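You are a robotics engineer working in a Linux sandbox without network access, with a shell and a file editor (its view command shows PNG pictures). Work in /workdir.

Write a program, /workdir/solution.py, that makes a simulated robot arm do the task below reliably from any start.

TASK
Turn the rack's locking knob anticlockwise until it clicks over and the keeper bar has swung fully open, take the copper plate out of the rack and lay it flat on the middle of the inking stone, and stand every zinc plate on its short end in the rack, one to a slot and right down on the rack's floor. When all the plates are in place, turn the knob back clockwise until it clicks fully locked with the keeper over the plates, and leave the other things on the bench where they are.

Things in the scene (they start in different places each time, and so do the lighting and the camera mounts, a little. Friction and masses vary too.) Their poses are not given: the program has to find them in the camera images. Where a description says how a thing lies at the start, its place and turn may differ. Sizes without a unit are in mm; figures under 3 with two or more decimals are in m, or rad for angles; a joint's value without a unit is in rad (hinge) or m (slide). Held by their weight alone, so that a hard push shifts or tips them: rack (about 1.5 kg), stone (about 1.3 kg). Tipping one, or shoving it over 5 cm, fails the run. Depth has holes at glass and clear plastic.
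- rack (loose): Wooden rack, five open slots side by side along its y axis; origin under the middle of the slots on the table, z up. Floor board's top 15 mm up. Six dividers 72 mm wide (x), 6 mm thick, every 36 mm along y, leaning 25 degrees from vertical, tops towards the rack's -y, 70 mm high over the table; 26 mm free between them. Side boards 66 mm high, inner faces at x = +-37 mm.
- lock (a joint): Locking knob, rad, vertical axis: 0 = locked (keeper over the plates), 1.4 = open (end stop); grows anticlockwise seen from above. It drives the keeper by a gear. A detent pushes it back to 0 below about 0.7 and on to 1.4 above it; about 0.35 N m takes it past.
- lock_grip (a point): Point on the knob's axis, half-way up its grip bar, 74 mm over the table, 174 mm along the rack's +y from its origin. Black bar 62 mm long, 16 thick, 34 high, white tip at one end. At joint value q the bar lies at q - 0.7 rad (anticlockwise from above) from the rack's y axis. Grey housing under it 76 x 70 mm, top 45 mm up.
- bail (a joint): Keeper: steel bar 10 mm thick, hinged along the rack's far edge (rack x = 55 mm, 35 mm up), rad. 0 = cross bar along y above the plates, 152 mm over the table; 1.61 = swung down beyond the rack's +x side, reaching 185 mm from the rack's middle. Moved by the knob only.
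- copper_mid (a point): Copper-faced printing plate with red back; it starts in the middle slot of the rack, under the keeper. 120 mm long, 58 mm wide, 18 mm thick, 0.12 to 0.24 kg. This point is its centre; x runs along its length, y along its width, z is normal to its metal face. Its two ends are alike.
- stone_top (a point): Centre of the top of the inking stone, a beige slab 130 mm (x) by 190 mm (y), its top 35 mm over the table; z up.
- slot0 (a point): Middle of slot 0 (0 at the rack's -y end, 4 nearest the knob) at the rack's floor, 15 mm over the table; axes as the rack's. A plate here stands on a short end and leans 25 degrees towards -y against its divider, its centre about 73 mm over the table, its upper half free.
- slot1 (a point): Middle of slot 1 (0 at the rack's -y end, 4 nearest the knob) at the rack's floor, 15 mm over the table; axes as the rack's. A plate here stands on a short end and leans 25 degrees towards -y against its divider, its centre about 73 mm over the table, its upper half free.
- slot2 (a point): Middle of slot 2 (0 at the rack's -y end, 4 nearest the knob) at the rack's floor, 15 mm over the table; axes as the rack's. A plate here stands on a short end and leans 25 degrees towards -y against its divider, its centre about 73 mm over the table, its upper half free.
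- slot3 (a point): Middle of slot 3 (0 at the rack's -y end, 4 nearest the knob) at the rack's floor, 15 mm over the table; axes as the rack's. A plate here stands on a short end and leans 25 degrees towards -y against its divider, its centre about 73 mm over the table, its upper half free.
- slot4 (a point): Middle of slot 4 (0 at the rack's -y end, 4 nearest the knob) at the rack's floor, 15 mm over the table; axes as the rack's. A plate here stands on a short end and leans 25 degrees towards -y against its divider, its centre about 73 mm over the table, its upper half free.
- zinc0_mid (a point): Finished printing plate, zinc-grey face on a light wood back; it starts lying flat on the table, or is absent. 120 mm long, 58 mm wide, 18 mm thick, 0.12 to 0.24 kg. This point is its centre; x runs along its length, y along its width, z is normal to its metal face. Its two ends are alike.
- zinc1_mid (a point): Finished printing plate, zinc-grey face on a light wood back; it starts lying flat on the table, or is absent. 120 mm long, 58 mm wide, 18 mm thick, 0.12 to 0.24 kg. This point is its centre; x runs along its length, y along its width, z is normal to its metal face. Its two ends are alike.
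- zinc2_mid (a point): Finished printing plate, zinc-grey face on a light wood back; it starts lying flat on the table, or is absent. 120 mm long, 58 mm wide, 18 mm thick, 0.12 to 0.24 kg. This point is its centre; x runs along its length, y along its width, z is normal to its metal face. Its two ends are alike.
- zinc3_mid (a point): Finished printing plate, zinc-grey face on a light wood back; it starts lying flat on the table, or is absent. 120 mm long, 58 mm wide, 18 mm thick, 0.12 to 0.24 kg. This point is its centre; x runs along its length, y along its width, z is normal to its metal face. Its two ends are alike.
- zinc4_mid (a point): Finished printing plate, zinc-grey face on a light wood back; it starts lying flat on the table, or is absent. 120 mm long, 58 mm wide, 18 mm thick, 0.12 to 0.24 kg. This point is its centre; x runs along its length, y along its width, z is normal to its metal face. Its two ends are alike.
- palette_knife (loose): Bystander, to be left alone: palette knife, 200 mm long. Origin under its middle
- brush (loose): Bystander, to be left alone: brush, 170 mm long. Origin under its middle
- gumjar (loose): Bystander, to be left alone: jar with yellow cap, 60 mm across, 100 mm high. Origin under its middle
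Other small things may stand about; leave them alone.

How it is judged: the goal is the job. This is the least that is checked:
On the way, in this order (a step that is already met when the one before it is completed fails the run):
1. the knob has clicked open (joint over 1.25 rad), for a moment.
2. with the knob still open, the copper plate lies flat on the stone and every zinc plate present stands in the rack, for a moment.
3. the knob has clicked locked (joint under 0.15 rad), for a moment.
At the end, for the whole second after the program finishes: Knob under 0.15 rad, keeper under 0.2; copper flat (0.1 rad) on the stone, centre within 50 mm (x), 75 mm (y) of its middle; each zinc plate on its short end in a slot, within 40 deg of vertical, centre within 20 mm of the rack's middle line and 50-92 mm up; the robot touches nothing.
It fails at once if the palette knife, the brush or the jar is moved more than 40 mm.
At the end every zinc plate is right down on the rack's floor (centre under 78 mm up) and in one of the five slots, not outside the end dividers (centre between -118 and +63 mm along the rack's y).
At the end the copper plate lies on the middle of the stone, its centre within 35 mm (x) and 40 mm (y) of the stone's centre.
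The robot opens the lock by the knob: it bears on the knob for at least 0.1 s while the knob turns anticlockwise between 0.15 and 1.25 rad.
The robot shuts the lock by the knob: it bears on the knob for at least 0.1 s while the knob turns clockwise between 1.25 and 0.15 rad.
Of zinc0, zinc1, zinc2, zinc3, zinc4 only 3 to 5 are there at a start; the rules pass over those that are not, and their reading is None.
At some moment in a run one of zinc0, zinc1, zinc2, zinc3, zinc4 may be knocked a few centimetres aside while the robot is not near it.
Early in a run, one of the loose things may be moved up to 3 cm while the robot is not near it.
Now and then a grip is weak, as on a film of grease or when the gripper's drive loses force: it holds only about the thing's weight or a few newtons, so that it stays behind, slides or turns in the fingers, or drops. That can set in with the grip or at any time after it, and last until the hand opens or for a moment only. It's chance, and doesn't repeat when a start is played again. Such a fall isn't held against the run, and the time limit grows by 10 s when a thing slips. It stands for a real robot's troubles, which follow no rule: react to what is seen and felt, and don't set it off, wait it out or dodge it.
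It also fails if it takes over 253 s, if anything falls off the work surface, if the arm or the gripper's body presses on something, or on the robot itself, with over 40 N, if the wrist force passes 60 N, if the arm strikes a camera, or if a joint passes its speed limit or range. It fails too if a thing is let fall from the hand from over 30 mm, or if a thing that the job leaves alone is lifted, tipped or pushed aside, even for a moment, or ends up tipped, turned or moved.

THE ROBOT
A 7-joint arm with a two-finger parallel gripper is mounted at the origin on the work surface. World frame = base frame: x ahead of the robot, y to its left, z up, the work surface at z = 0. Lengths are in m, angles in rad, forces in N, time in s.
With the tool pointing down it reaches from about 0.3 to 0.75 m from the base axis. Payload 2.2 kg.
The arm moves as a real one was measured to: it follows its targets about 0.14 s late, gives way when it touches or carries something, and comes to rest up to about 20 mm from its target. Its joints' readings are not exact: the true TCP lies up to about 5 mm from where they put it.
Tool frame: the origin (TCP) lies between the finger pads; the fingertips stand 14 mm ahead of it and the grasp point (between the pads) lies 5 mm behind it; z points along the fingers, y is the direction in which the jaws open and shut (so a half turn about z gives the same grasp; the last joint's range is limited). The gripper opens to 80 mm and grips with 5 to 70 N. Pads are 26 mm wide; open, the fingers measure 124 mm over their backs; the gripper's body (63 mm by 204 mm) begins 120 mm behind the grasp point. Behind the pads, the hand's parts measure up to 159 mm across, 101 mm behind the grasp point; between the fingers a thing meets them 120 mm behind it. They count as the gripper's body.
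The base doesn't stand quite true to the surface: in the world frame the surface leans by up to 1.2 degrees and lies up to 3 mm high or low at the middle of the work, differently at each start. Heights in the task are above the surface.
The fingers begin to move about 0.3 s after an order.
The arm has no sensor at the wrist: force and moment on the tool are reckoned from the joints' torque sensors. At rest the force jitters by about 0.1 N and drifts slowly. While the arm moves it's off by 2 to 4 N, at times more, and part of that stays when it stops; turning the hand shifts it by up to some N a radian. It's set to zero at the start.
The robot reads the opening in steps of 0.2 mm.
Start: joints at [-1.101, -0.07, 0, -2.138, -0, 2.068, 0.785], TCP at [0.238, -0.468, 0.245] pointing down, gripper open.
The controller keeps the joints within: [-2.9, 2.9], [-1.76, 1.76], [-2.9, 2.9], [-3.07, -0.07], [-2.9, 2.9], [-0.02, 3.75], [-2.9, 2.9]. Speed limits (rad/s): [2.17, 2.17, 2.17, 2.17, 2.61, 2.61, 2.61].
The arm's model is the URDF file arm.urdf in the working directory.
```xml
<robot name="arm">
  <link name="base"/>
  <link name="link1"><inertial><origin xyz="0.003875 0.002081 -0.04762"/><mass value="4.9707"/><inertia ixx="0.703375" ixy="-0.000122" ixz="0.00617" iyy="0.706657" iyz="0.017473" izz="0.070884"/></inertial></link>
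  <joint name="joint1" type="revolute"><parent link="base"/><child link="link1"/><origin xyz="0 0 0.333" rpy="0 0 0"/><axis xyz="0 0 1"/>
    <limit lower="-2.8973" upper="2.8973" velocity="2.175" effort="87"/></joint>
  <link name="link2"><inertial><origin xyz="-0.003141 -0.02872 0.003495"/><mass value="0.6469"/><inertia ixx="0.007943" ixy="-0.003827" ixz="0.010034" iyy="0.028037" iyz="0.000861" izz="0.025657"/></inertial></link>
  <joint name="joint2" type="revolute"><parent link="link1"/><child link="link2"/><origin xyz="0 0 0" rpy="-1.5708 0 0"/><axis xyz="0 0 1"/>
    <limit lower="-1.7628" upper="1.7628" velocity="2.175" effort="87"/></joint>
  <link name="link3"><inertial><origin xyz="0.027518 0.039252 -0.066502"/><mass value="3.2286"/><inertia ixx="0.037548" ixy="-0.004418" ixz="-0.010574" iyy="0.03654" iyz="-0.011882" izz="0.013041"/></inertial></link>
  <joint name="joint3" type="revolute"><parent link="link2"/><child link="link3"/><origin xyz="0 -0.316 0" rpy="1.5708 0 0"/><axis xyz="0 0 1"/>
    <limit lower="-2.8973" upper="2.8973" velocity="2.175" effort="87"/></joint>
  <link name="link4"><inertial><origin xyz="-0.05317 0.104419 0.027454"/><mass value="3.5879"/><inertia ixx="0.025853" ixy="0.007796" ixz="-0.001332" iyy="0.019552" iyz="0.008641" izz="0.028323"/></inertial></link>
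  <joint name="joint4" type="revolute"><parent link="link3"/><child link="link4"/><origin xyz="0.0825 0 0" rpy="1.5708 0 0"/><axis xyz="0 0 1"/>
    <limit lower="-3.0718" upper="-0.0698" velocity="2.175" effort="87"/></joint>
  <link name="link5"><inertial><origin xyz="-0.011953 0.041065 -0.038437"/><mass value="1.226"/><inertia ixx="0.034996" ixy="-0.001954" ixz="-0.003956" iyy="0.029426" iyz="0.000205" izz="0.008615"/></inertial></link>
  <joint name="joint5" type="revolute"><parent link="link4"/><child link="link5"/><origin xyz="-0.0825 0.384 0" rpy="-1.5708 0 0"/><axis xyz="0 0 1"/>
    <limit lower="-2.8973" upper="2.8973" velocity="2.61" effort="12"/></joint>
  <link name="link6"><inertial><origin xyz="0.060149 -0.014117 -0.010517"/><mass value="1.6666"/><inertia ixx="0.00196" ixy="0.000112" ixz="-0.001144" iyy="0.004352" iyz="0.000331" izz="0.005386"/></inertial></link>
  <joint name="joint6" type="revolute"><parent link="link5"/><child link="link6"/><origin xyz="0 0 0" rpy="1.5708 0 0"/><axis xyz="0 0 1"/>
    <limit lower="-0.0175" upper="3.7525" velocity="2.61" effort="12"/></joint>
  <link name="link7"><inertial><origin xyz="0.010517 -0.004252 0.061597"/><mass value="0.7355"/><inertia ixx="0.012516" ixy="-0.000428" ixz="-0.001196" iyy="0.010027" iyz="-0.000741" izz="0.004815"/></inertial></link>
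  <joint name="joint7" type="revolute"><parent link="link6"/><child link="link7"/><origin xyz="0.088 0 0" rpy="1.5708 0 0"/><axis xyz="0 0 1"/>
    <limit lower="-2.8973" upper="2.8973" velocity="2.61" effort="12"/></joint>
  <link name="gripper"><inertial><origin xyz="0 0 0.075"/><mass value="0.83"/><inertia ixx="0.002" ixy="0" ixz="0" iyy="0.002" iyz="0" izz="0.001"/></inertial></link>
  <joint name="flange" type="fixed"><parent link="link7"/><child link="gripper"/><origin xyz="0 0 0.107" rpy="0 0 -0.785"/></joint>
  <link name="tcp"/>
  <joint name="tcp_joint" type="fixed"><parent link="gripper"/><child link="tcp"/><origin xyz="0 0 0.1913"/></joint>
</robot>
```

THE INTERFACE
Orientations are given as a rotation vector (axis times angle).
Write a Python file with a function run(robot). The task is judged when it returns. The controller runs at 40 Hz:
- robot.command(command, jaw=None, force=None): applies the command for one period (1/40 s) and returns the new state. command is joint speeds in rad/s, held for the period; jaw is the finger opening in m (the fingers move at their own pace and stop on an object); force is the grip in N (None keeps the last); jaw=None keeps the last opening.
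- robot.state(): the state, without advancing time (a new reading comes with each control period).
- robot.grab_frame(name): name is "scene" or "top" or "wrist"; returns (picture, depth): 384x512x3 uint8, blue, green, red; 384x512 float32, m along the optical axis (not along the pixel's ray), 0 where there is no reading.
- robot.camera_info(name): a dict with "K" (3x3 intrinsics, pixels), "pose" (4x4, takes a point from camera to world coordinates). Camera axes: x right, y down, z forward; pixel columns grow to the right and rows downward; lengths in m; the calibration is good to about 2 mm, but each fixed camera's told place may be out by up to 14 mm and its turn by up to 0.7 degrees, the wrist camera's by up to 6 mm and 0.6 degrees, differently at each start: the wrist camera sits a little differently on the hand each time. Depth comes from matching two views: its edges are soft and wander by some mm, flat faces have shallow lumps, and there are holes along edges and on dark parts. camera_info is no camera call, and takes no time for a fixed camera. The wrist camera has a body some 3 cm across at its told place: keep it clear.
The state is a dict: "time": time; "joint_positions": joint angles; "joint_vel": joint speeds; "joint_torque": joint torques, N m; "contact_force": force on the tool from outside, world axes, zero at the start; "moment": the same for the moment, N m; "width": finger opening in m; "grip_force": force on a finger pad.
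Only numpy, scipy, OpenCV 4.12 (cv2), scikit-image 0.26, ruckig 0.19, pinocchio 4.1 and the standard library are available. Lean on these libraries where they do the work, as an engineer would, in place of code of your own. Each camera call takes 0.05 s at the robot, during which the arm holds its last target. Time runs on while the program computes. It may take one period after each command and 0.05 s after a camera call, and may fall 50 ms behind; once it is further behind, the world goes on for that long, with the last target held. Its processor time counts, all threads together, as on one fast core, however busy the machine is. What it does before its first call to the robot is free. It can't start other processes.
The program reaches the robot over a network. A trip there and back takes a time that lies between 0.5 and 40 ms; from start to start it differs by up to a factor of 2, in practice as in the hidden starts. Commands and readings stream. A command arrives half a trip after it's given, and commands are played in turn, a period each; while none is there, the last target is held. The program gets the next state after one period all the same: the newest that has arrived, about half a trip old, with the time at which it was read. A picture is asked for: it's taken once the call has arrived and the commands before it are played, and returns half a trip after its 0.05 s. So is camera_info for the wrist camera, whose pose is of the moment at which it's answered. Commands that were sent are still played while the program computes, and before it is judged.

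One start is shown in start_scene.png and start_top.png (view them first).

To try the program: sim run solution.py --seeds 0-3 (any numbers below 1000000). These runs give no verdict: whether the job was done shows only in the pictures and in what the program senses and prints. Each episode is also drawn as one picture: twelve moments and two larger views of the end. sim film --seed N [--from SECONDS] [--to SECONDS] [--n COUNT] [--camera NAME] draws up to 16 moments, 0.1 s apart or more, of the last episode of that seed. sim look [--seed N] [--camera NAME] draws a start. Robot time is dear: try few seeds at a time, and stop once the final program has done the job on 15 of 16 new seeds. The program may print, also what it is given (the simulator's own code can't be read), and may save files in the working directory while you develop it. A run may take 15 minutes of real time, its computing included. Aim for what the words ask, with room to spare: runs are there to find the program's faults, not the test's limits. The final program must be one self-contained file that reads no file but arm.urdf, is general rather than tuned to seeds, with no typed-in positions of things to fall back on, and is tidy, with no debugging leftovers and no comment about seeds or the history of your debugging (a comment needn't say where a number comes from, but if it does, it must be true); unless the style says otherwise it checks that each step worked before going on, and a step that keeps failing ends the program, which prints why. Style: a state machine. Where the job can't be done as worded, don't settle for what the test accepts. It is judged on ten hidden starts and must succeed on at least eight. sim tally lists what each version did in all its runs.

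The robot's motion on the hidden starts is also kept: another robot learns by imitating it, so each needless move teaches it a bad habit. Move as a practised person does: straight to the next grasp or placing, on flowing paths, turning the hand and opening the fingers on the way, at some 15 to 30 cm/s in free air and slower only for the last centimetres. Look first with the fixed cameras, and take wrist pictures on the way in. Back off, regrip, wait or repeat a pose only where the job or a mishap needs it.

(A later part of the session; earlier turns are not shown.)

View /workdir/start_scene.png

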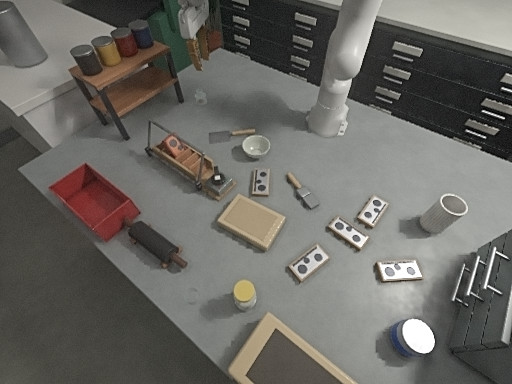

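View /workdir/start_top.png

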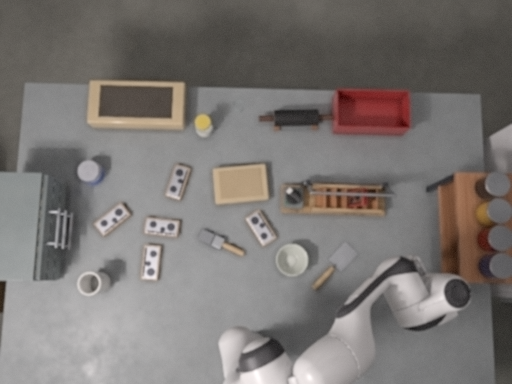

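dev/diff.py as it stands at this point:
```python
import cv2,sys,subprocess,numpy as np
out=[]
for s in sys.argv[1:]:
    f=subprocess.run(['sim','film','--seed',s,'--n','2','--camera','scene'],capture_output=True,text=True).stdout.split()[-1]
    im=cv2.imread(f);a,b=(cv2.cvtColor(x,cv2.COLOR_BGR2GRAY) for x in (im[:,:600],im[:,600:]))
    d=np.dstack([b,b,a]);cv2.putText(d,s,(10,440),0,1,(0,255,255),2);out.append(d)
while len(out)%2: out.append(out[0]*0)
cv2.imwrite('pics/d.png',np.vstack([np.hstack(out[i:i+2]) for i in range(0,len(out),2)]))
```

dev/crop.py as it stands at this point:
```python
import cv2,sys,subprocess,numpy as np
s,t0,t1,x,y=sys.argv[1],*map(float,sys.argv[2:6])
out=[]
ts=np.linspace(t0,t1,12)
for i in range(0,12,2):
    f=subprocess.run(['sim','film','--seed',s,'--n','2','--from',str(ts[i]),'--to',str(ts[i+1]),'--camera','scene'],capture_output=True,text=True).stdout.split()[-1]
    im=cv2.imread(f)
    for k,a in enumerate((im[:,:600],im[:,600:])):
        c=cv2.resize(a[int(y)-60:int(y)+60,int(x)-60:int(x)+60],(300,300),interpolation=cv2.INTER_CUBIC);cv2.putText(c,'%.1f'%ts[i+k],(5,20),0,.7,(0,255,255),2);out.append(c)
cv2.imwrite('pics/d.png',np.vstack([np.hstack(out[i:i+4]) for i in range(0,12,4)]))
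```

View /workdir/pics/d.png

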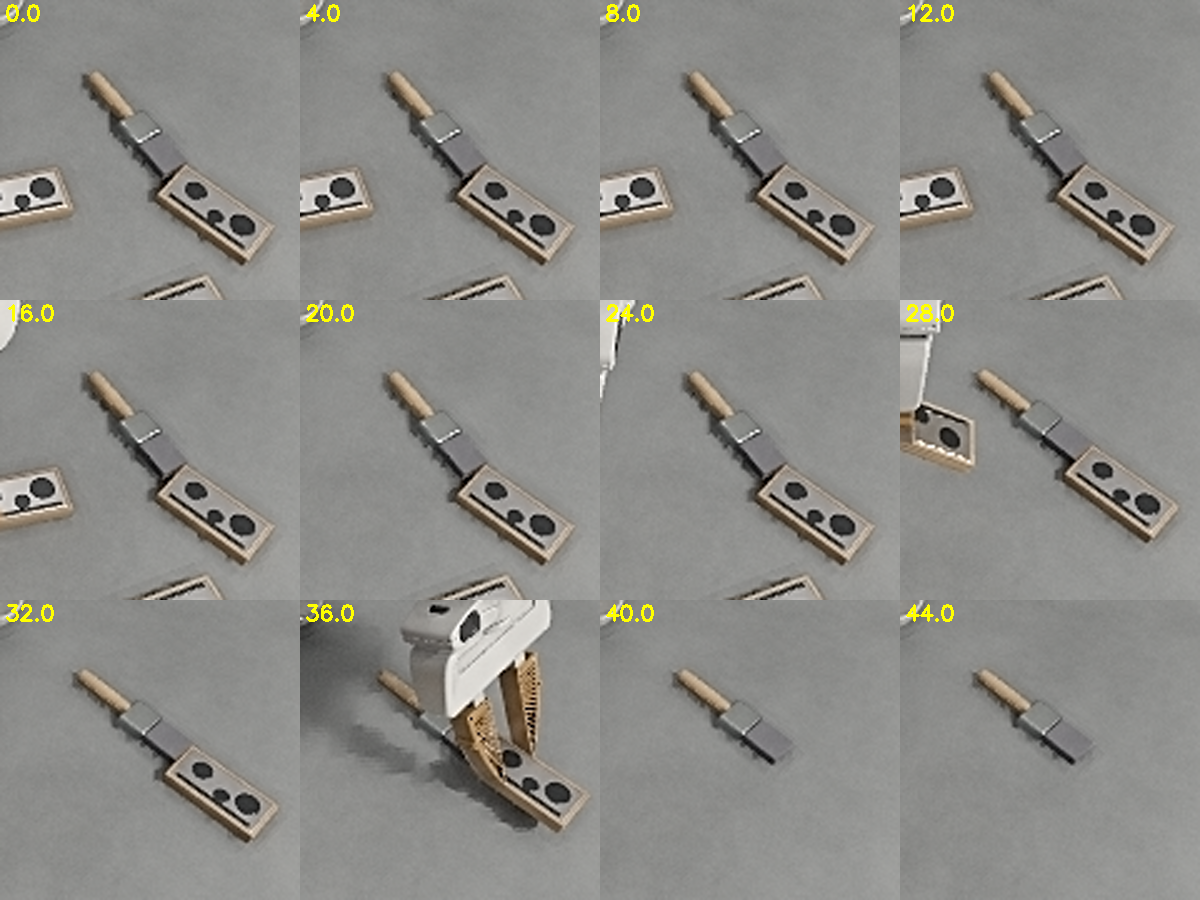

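```bash
cd /workdir && sim film --seed 101 --from 24 --to 28 --n 16 --camera scene
```

```text
picture: /workdir/pics/part_22_101.png
```

View /workdir/pics/part_22_101.png

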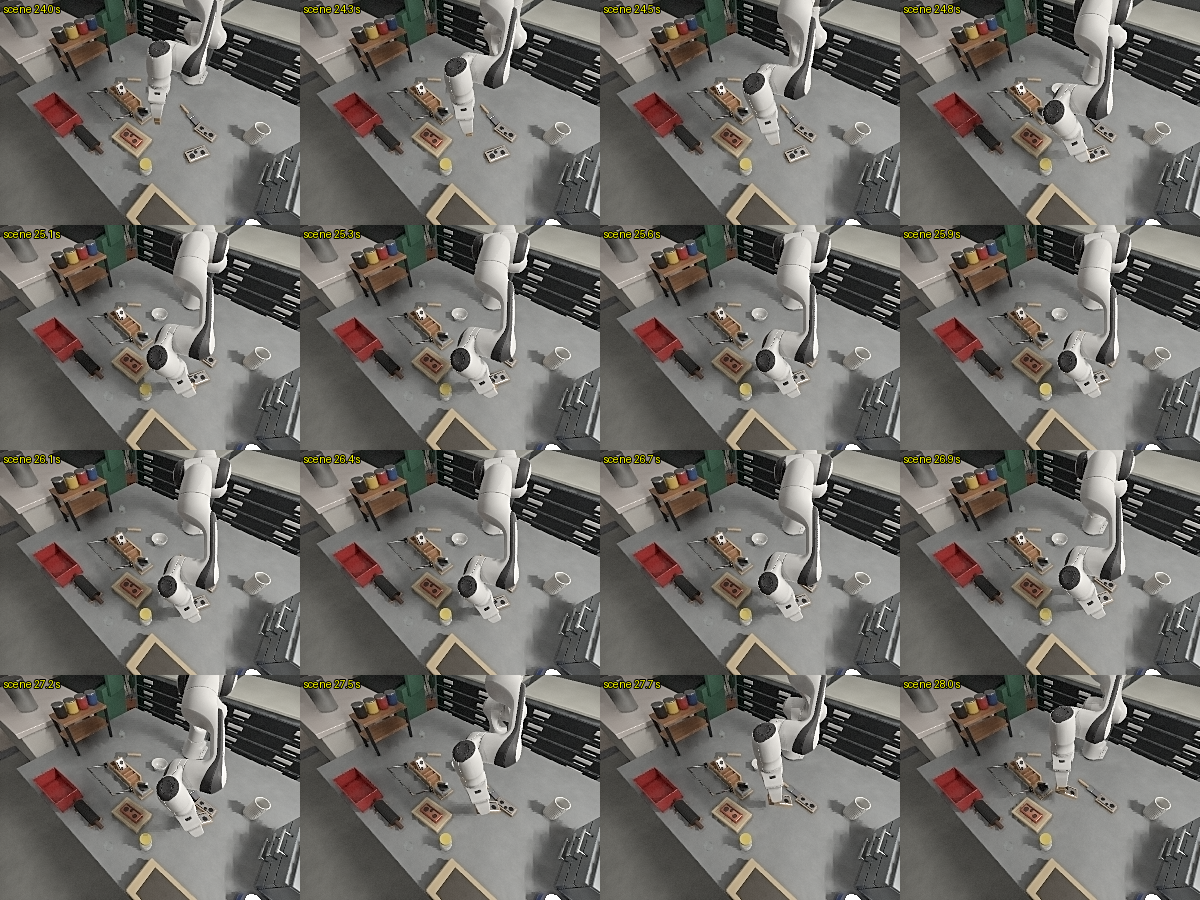

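```bash
cd /workdir && cp $(sim film --seed 101 --from 23.6 --to 28 --n 16 --camera wrist | awk '{print $2}') pics/d.png; cp $(sim film --seed 101 --from 23.6 --to 28 --n 16 --camera top | awk '{print $2}') pics/e.png
```

View /workdir/pics/d.png

View /workdir/pics/e.png

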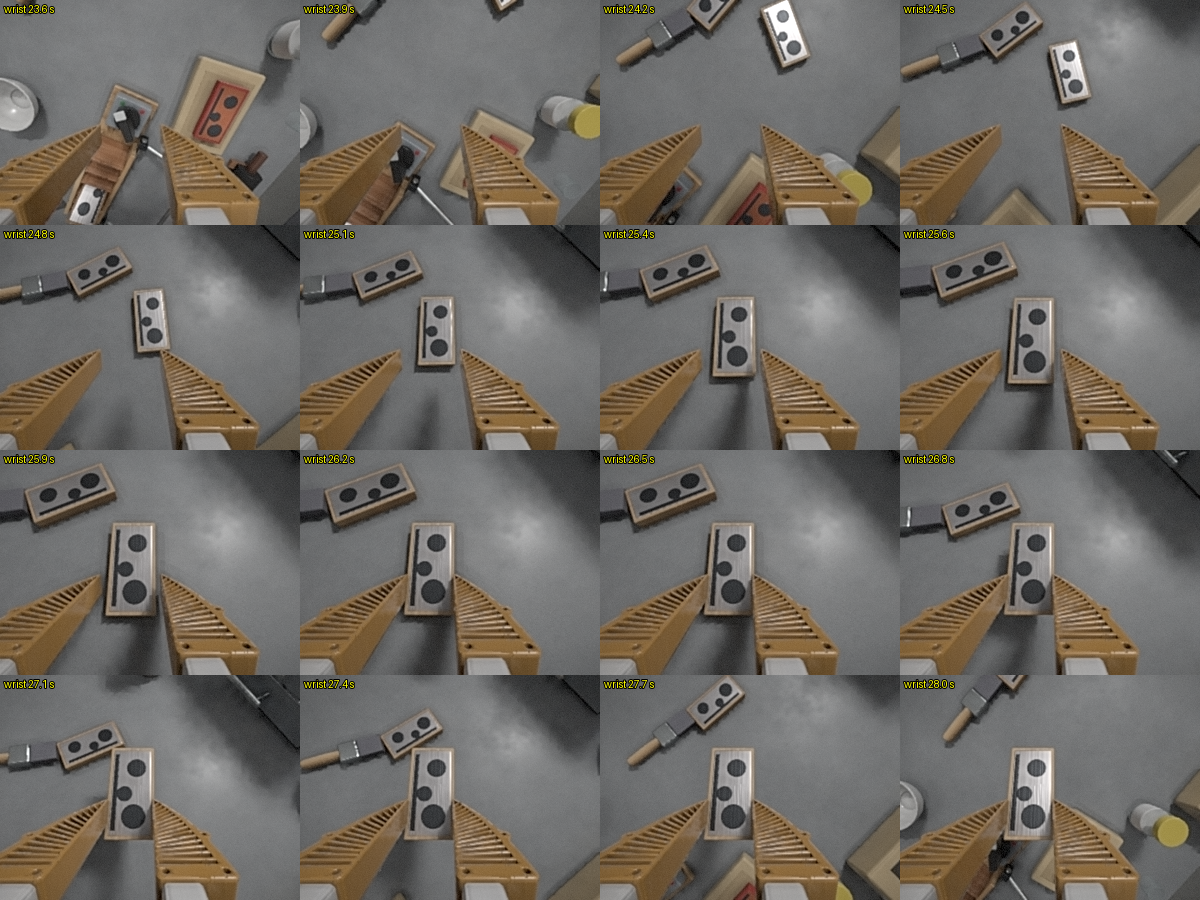

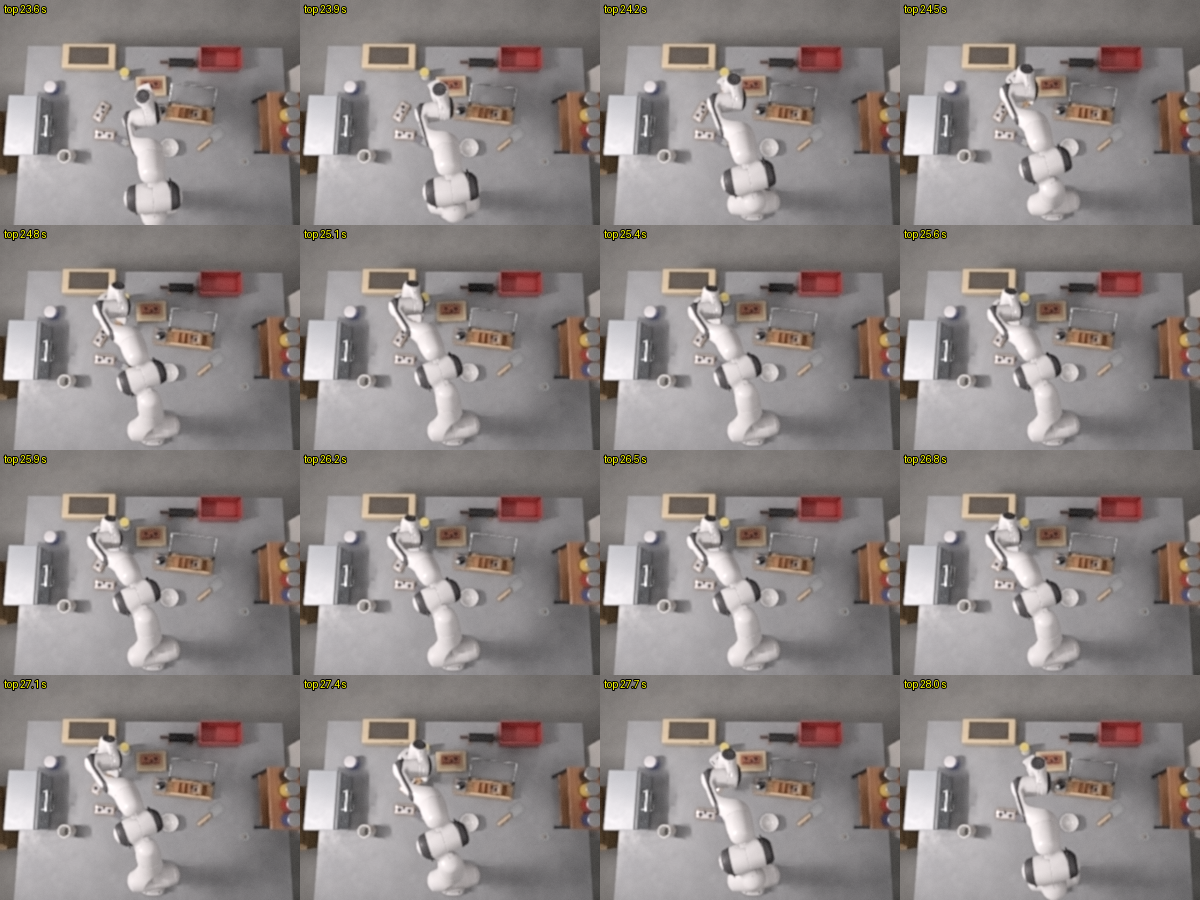

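```bash
cd /workdir && sim run solution.py --seeds 104-107; sim tally | tail -1; python dev/diff.py 104 105 106 107
```

View /workdir/pics/d.png

```text
seed 104: ran (67.27 s, 0.66 s of it while the program computed)
  peaks (forces smoothed over 0.04 s; joint_speed as a share of its limit): {'wrist_N': 6.55, 'joint_speed': 0.58}
  printed:
    26.8 s: the plate slips or snags as it is lifted
seed 105: ran (72.13 s, 0.36 s of it while the program computed)
  peaks (forces smoothed over 0.04 s; joint_speed as a share of its limit): {'wrist_N': 8.87, 'joint_speed': 0.62}
seed 106: ran (48.28 s, 0.33 s of it while the program computed)
  peaks (forces smoothed over 0.04 s; joint_speed as a share of its limit): {'wrist_N': 5.59, 'joint_speed': 0.53}
seed 107: ran (59.13 s, 0.38 s of it while the program computed)
  peaks (forces smoothed over 0.04 s; joint_speed as a share of its limit): {'wrist_N': 8.24, 'joint_speed': 0.55}
seed 104 drawn, picture: /workdir/pics/film_58_104.png
seed 105 drawn, picture: /workdir/pics/film_58_105.png
seed 106 drawn, picture: /workdir/pics/film_58_106.png
seed 107 drawn, picture: /workdir/pics/film_58_107.png
4 run
version 14, solution.py as it stands: 8 runs, on seeds 100-107; peak wrist force 17 N, highest fall 0 mm, largest shift of a thing to be left alone 28 mm
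```

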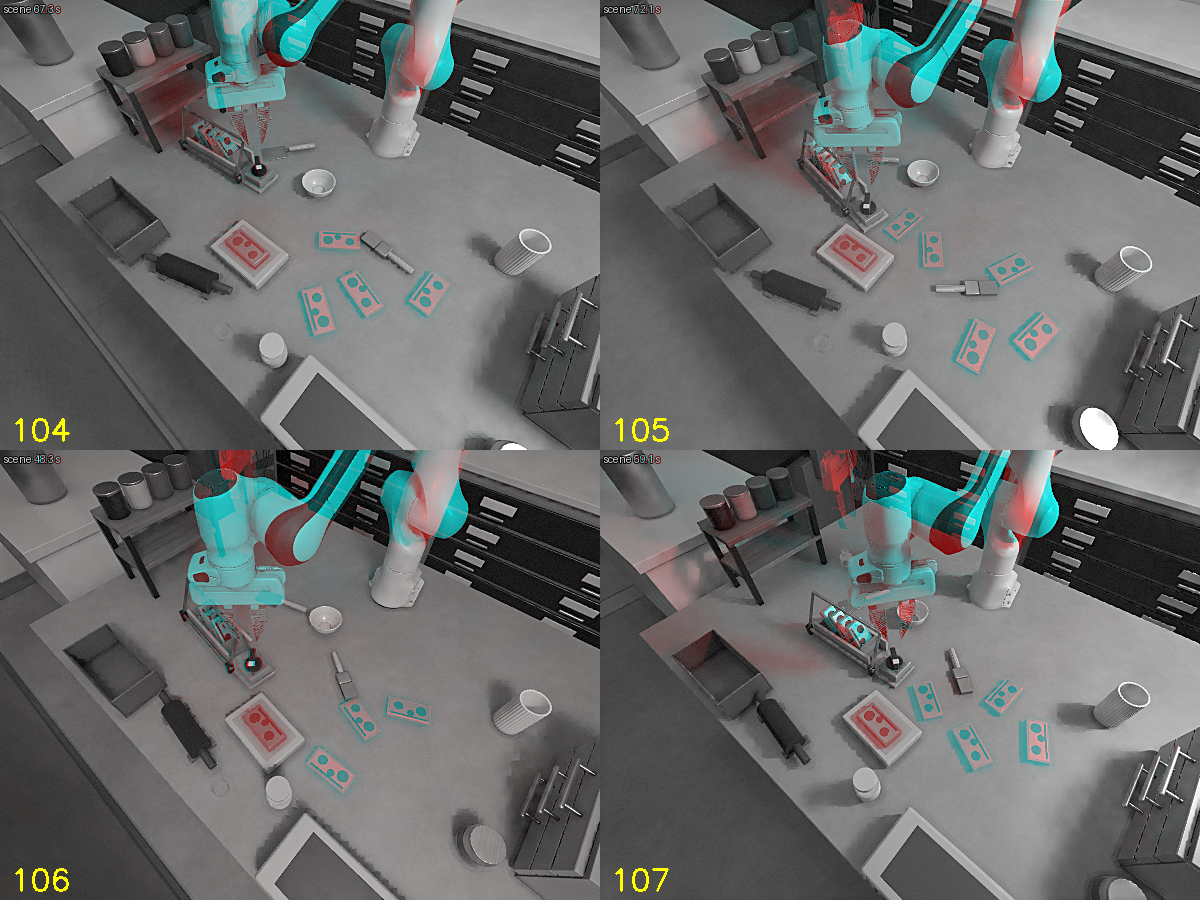

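```bash
cd /workdir && sim run solution.py --seeds 108-111; sim tally | tail -1; python dev/diff.py 108 109 110 111
```

View /workdir/pics/d.png

```text
seed 108: ran (60.53 s, 0.74 s of it while the program computed)
  peaks (forces smoothed over 0.04 s; joint_speed as a share of its limit): {'wrist_N': 9.67, 'joint_speed': 0.59}
  printed:
    17.2 s: the plate slips or snags as it is lifted
    21.9 s: the plate slips or snags as it is lifted
seed 109: ran (75.28 s, 0.51 s of it while the program computed)
  peaks (forces smoothed over 0.04 s; joint_speed as a share of its limit): {'wrist_N': 7.49, 'joint_speed': 0.63}
seed 110: ran (68.98 s, 0.37 s of it while the program computed)
  peaks (forces smoothed over 0.04 s; joint_speed as a share of its limit): {'wrist_N': 6.76, 'joint_speed': 0.53}
seed 111: ran (51.37 s, 0.33 s of it while the program computed)
  peaks (forces smoothed over 0.04 s; joint_speed as a share of its limit): {'wrist_N': 9.45, 'joint_speed': 0.7}
seed 108 drawn, picture: /workdir/pics/film_62_108.png
seed 109 drawn, picture: /workdir/pics/film_62_109.png
seed 110 drawn, picture: /workdir/pics/film_62_110.png
seed 111 drawn, picture: /workdir/pics/film_62_111.png
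4 run
version 14, solution.py as it stands: 12 runs, on seeds 100-111; peak wrist force 17 N, highest fall 0 mm, largest shift of a thing to be left alone 28 mm
```

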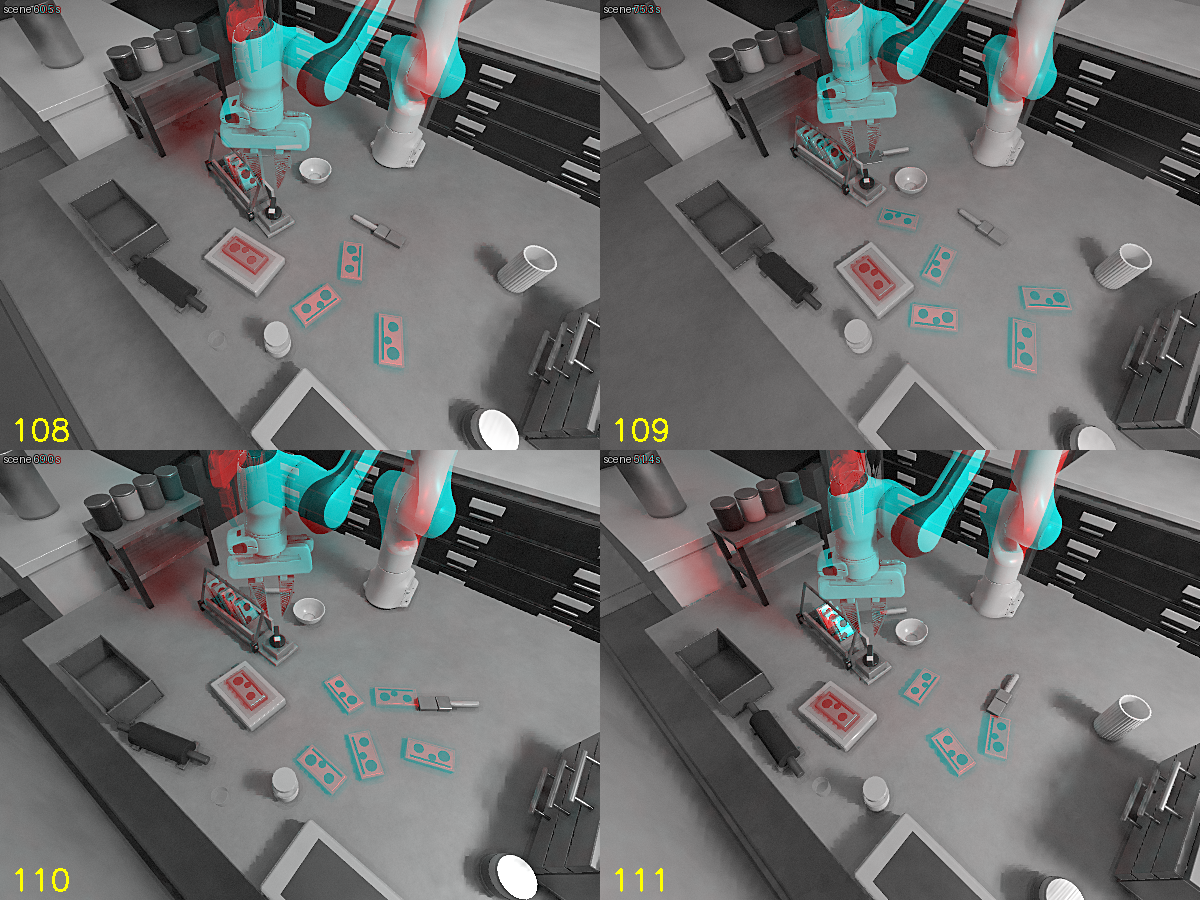

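```bash
cd /workdir && a=$(sim film --seed 108 --from 16.6 --to 18.1 --n 16 --camera wrist | awk '{print $2}'); b=$(sim film --seed 108 --from 21.0 --to 22.5 --n 16 --camera wrist | awk '{print $2}'); cp $a pics/e.png; cp $b pics/f.png; sim run solution.py --seeds 112-115; sim tally | tail -1; python dev/diff.py 112 113 114 115
```

View /workdir/pics/e.png

View /workdir/pics/f.png

View /workdir/pics/d.png

```text
seed 112: ran (52.13 s, 0.48 s of it while the program computed)
  peaks (forces smoothed over 0.04 s; joint_speed as a share of its limit): {'wrist_N': 3.84, 'joint_speed': 0.65}
seed 113: ran (55.62 s, 1.0 s of it while the program computed)
  peaks (forces smoothed over 0.04 s; joint_speed as a share of its limit): {'wrist_N': 13.96, 'joint_speed': 0.49}
  printed:
    17.4 s: the plate slips or snags as it is lifted
    34.8 s: the plate caught on the way into its slot
seed 114: ran (84.43 s, 0.72 s of it while the program computed)
  peaks (forces smoothed over 0.04 s; joint_speed as a share of its limit): {'wrist_N': 19.42, 'joint_speed': 0.5}
  printed:
    59.6 s: the plate slips or snags as it is lifted
    61.7 s: the plate has come to stand on an edge
seed 115: ran (69.62 s, 0.63 s of it while the program computed)
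  peaks (forces smoothed over 0.04 s; joint_speed as a share of its limit): {'wrist_N': 5.34, 'joint_speed': 0.51}
seed 112 drawn, picture: /workdir/pics/film_66_112.png
seed 113 drawn, picture: /workdir/pics/film_66_113.png
seed 114 drawn, picture: /workdir/pics/film_66_114.png
seed 115 drawn, picture: /workdir/pics/film_66_115.png
4 run
version 14, solution.py as it stands: 16 runs, on seeds 100-115; peak wrist force 19 N, highest fall 8 mm, largest shift of a thing to be left alone 28 mm
```

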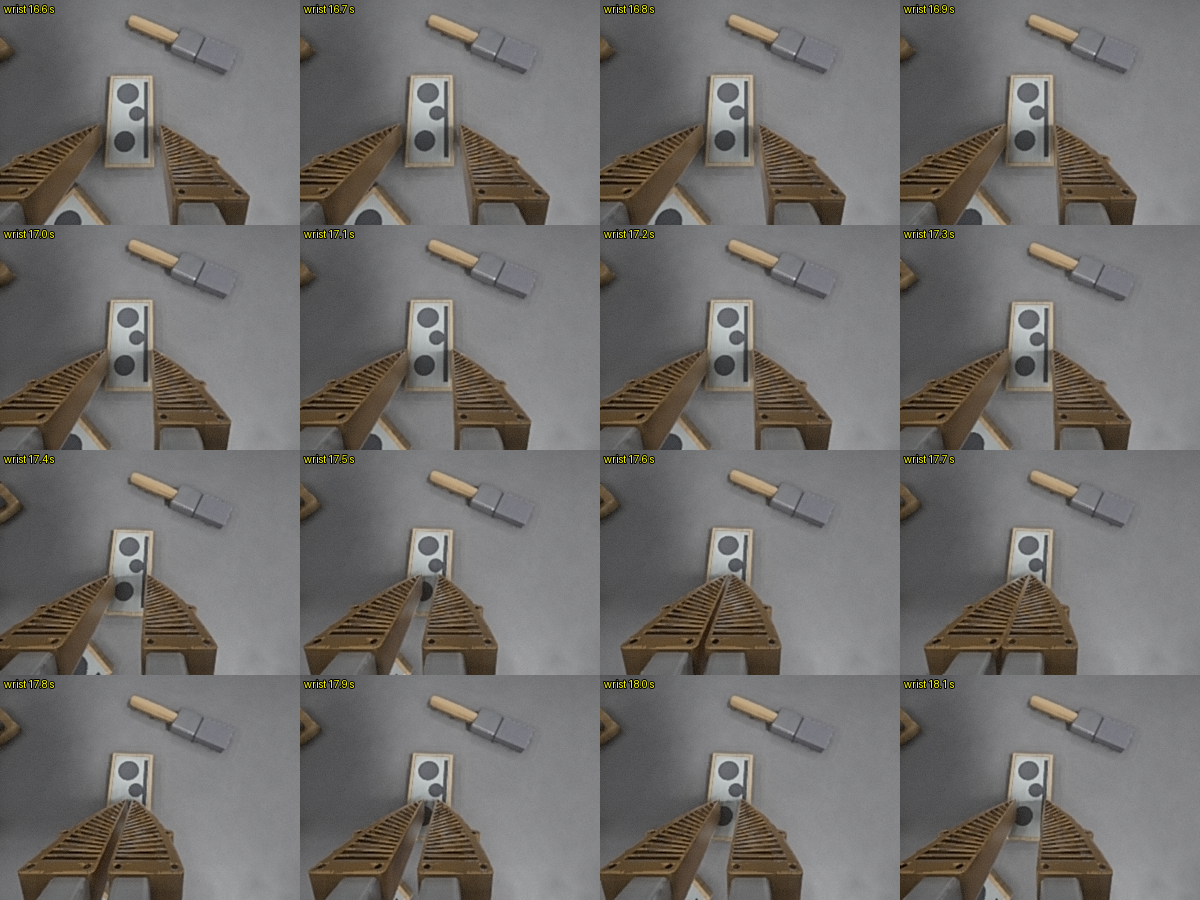

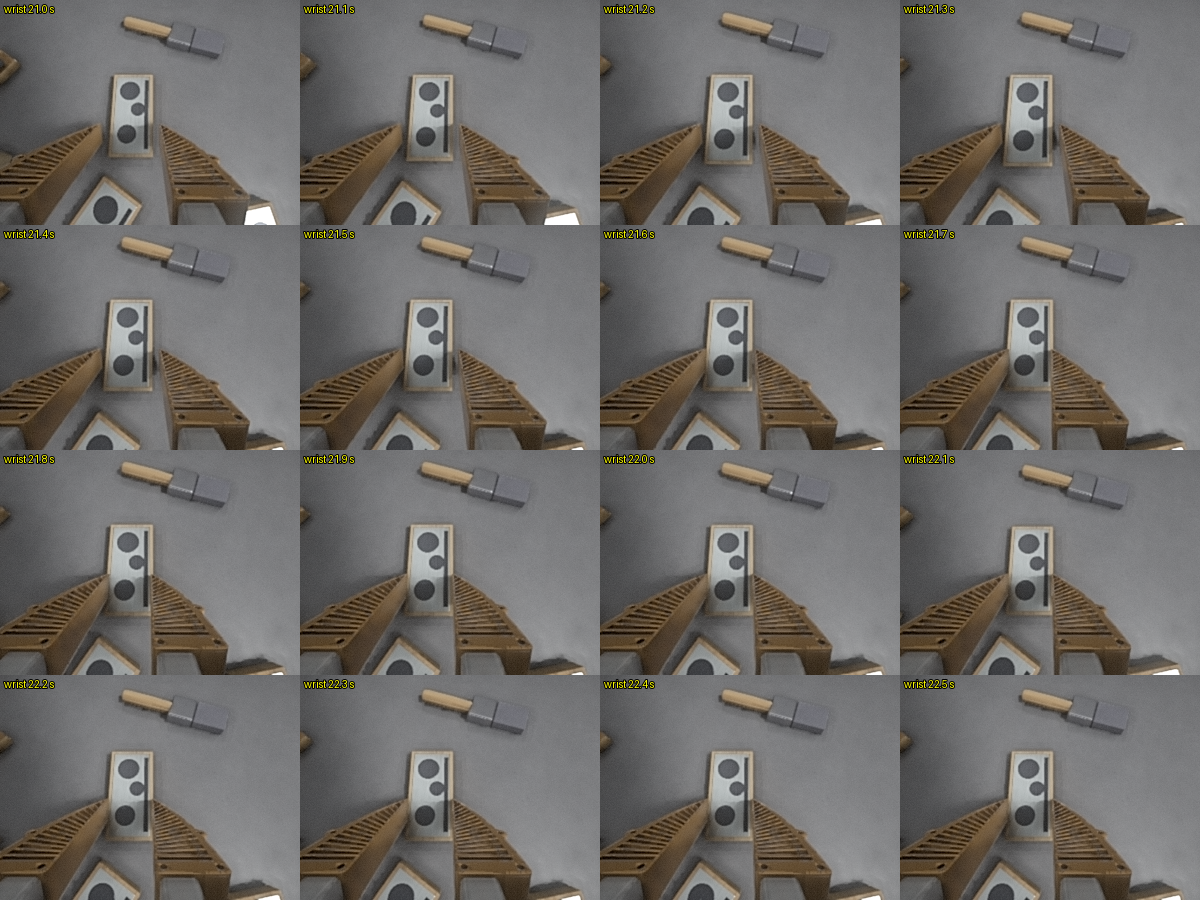

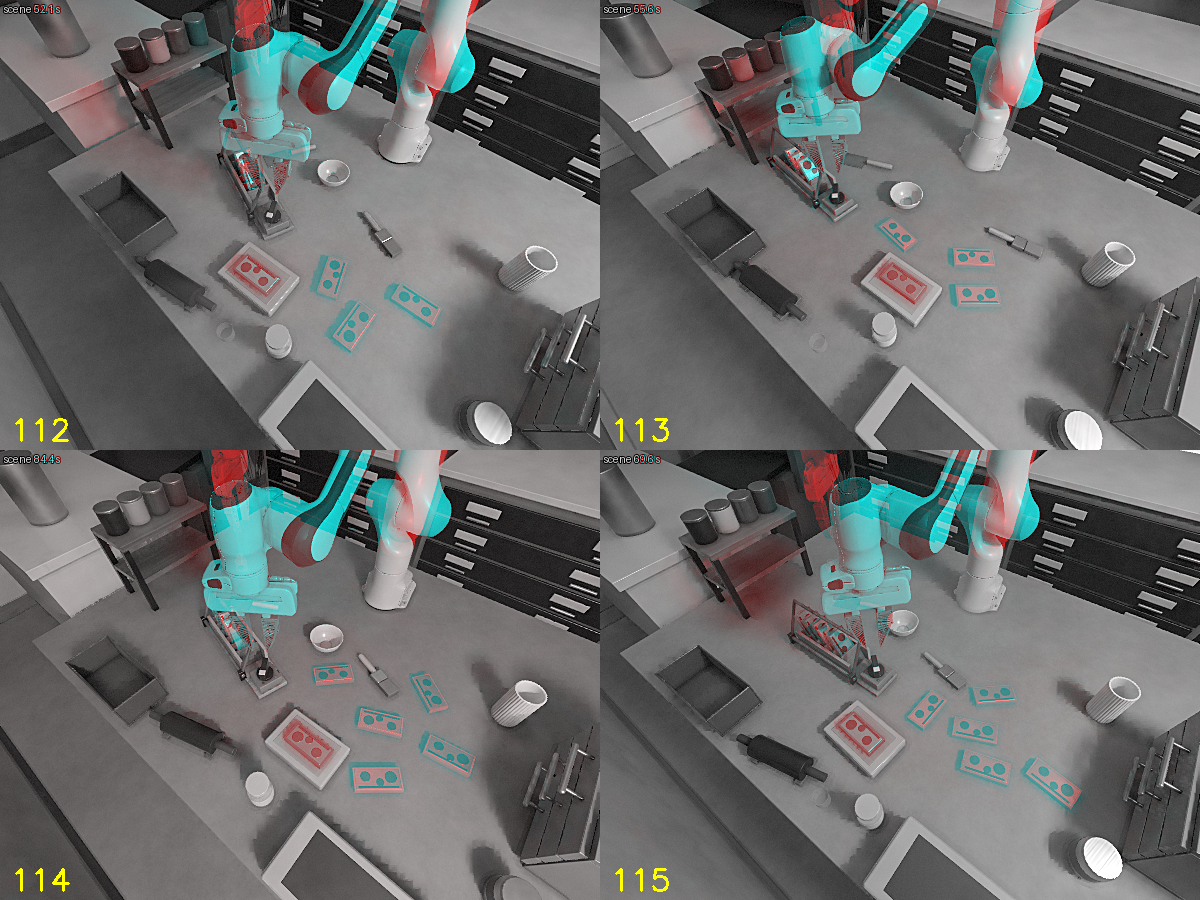

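```bash
cd /workdir && a=$(sim film --seed 113 --from 32.6 --to 38.6 --n 16 --camera wrist | awk '{print $2}'); b=$(sim film --seed 114 --from 58.8 --to 61.8 --n 16 --camera wrist | awk '{print $2}'); c=$(sim film --seed 114 --from 62 --to 78 --n 16 --camera wrist | awk '{print $2}'); cp $a pics/e.png; cp $b pics/f.png; cp $c pics/d.png
```

View /workdir/pics/e.png

View /workdir/pics/f.png

View /workdir/pics/d.png

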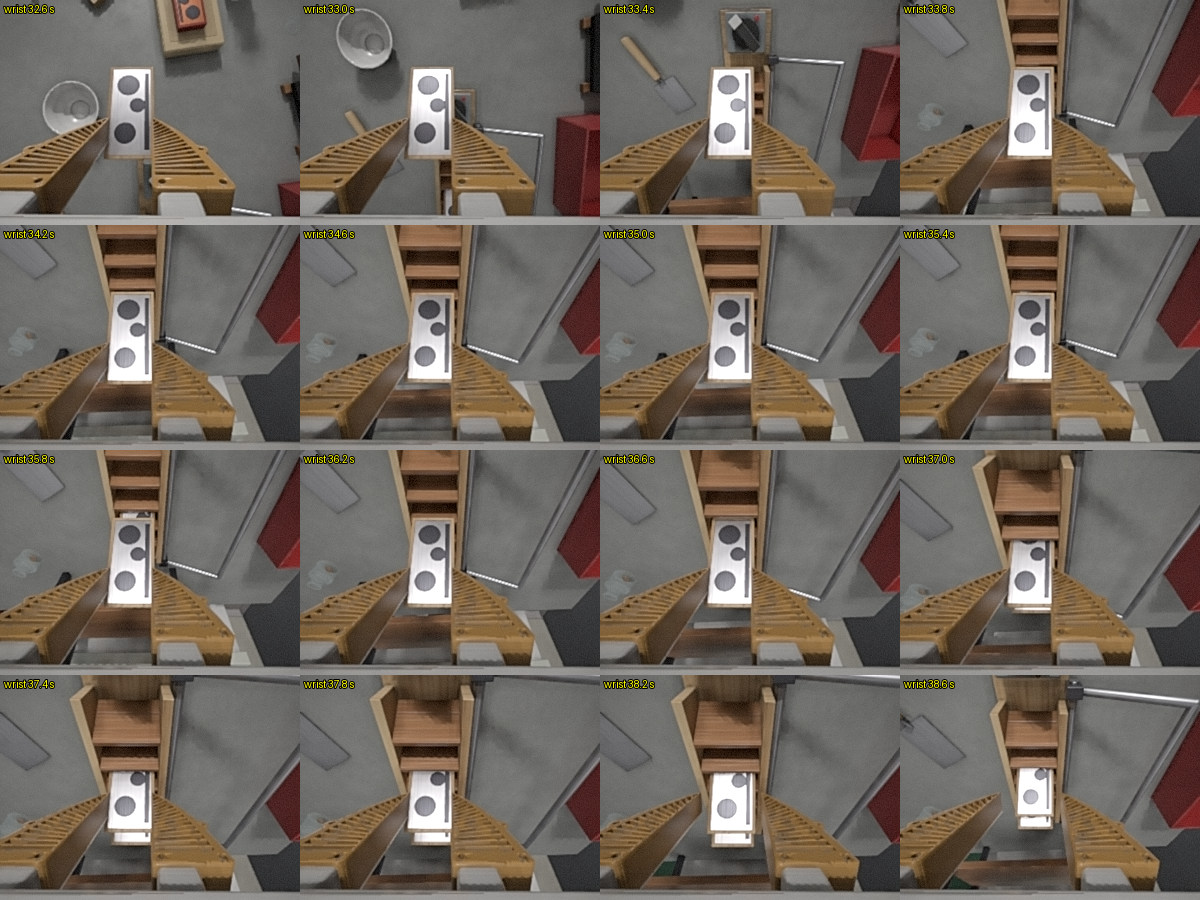

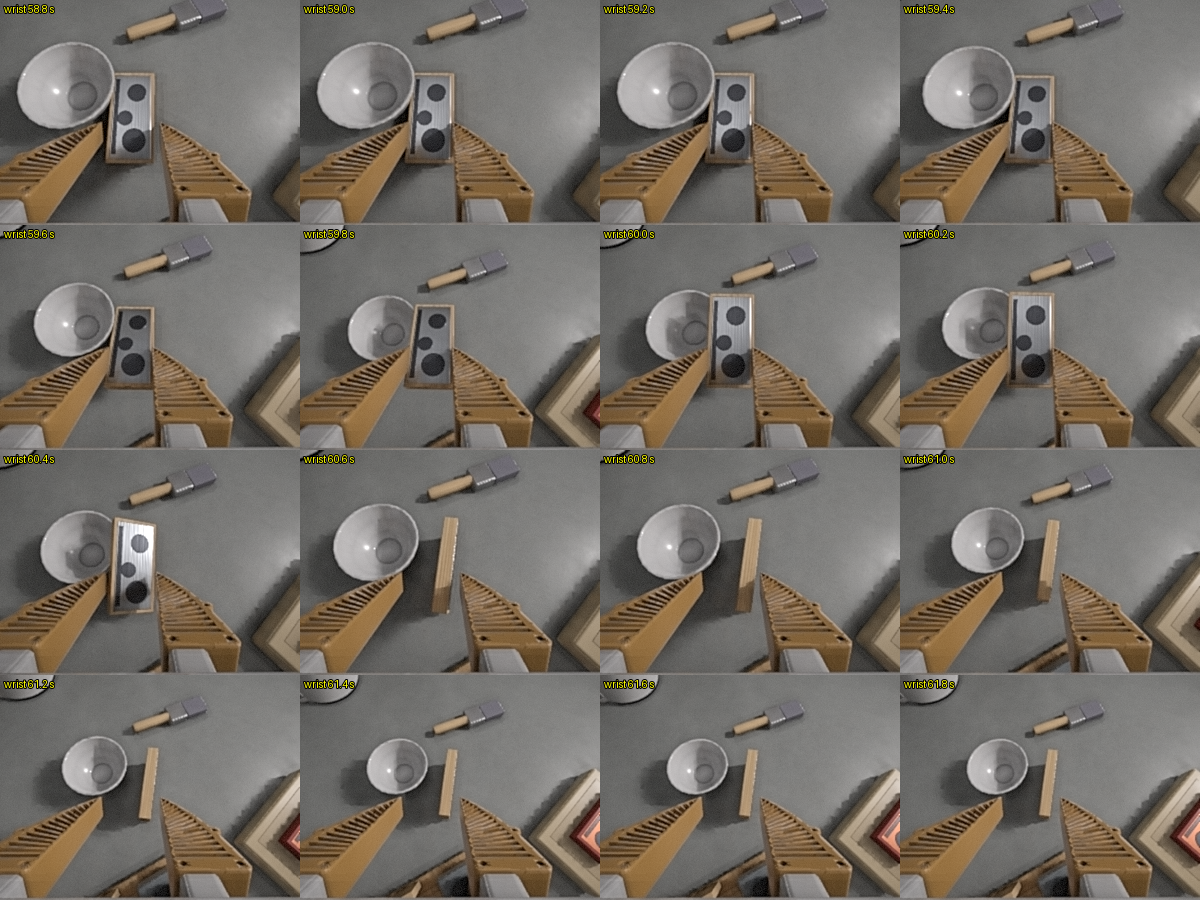

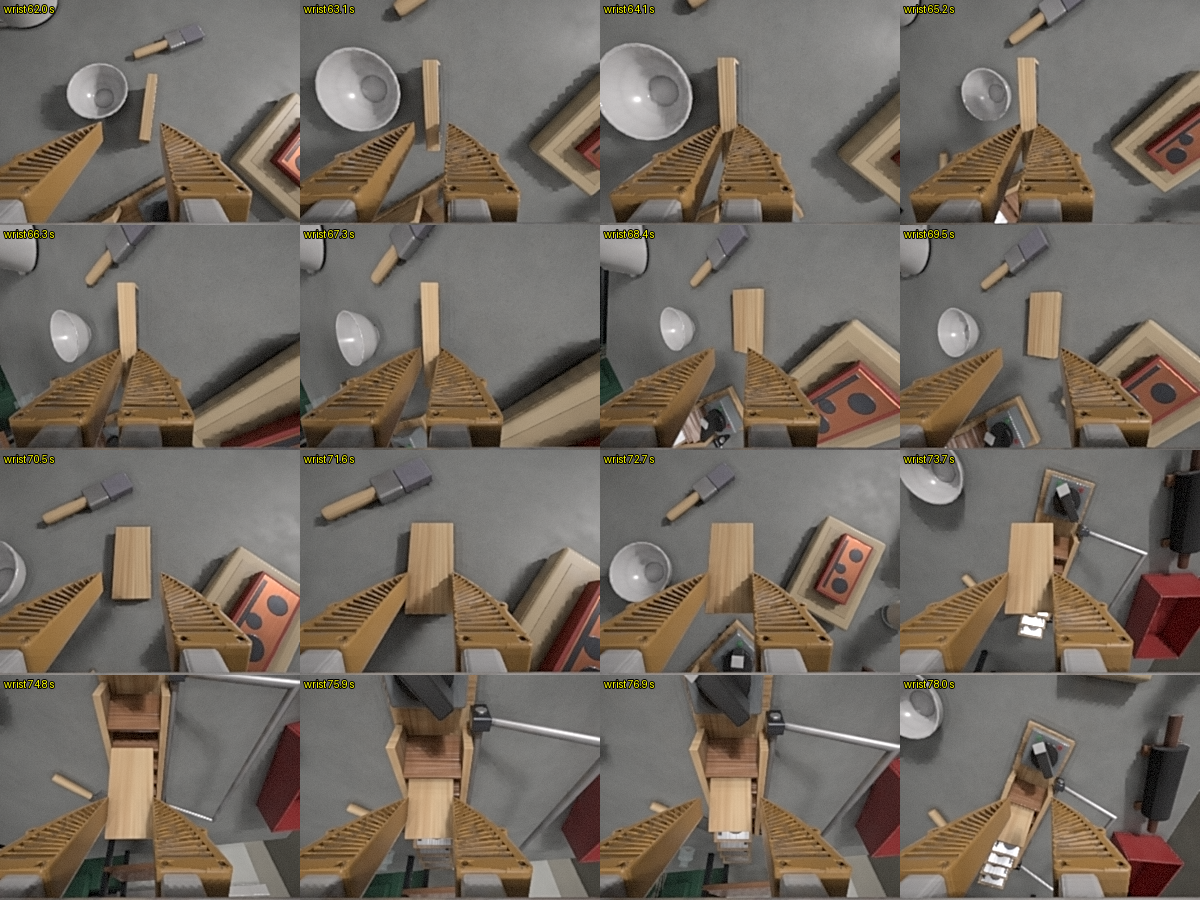

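```bash
cd /workdir && python dev/crop.py 114 58.9 61.1 328 200; cp pics/d.png pics/e.png; python dev/crop.py 114 0 55 328 200
```

View /workdir/pics/e.png

View /workdir/pics/d.png

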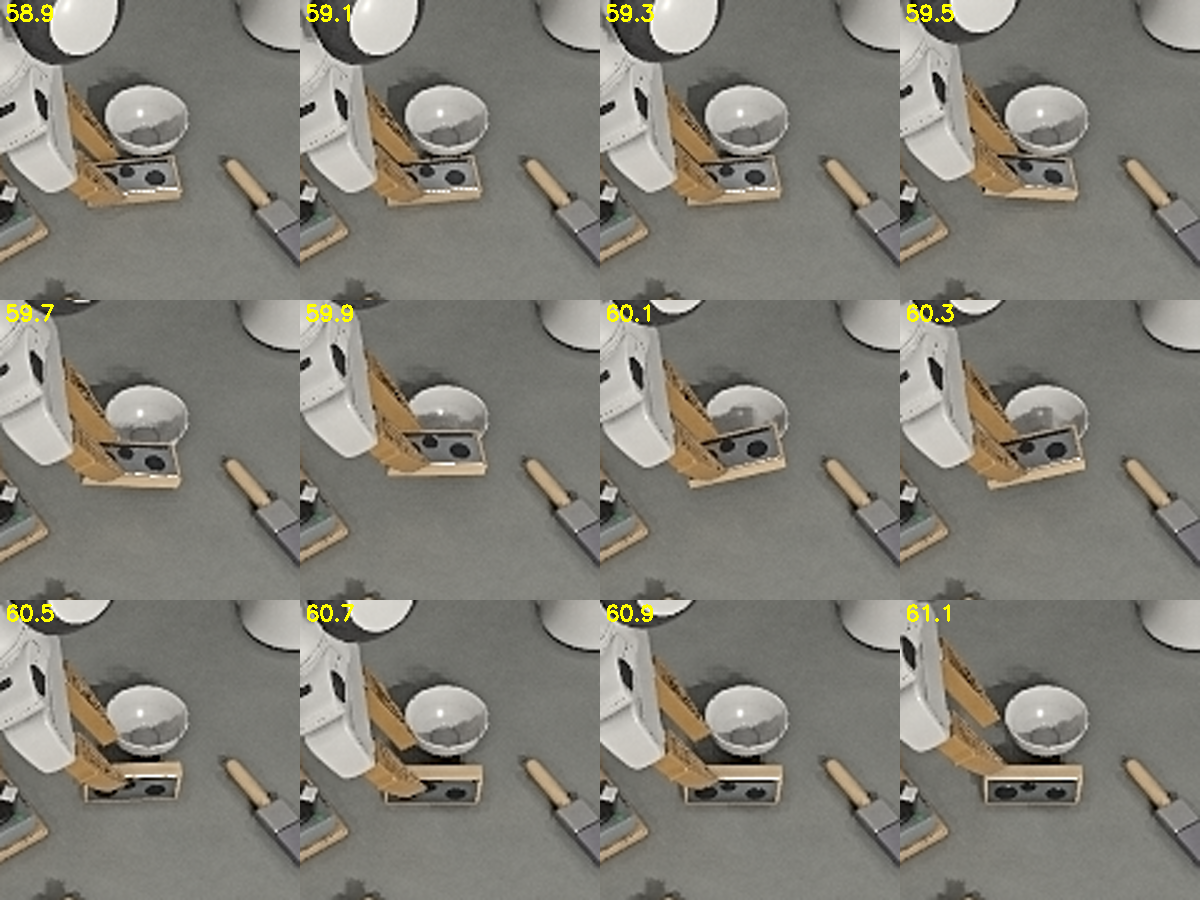

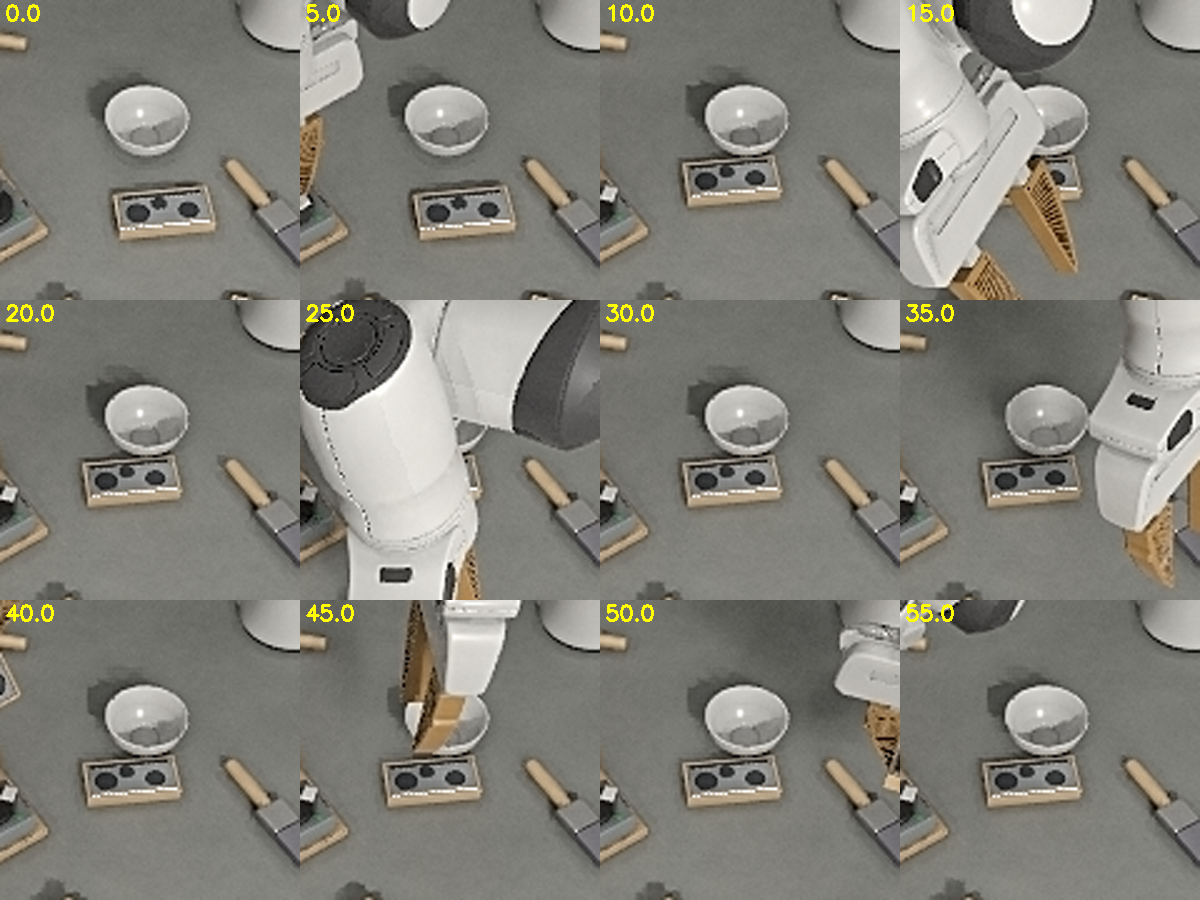

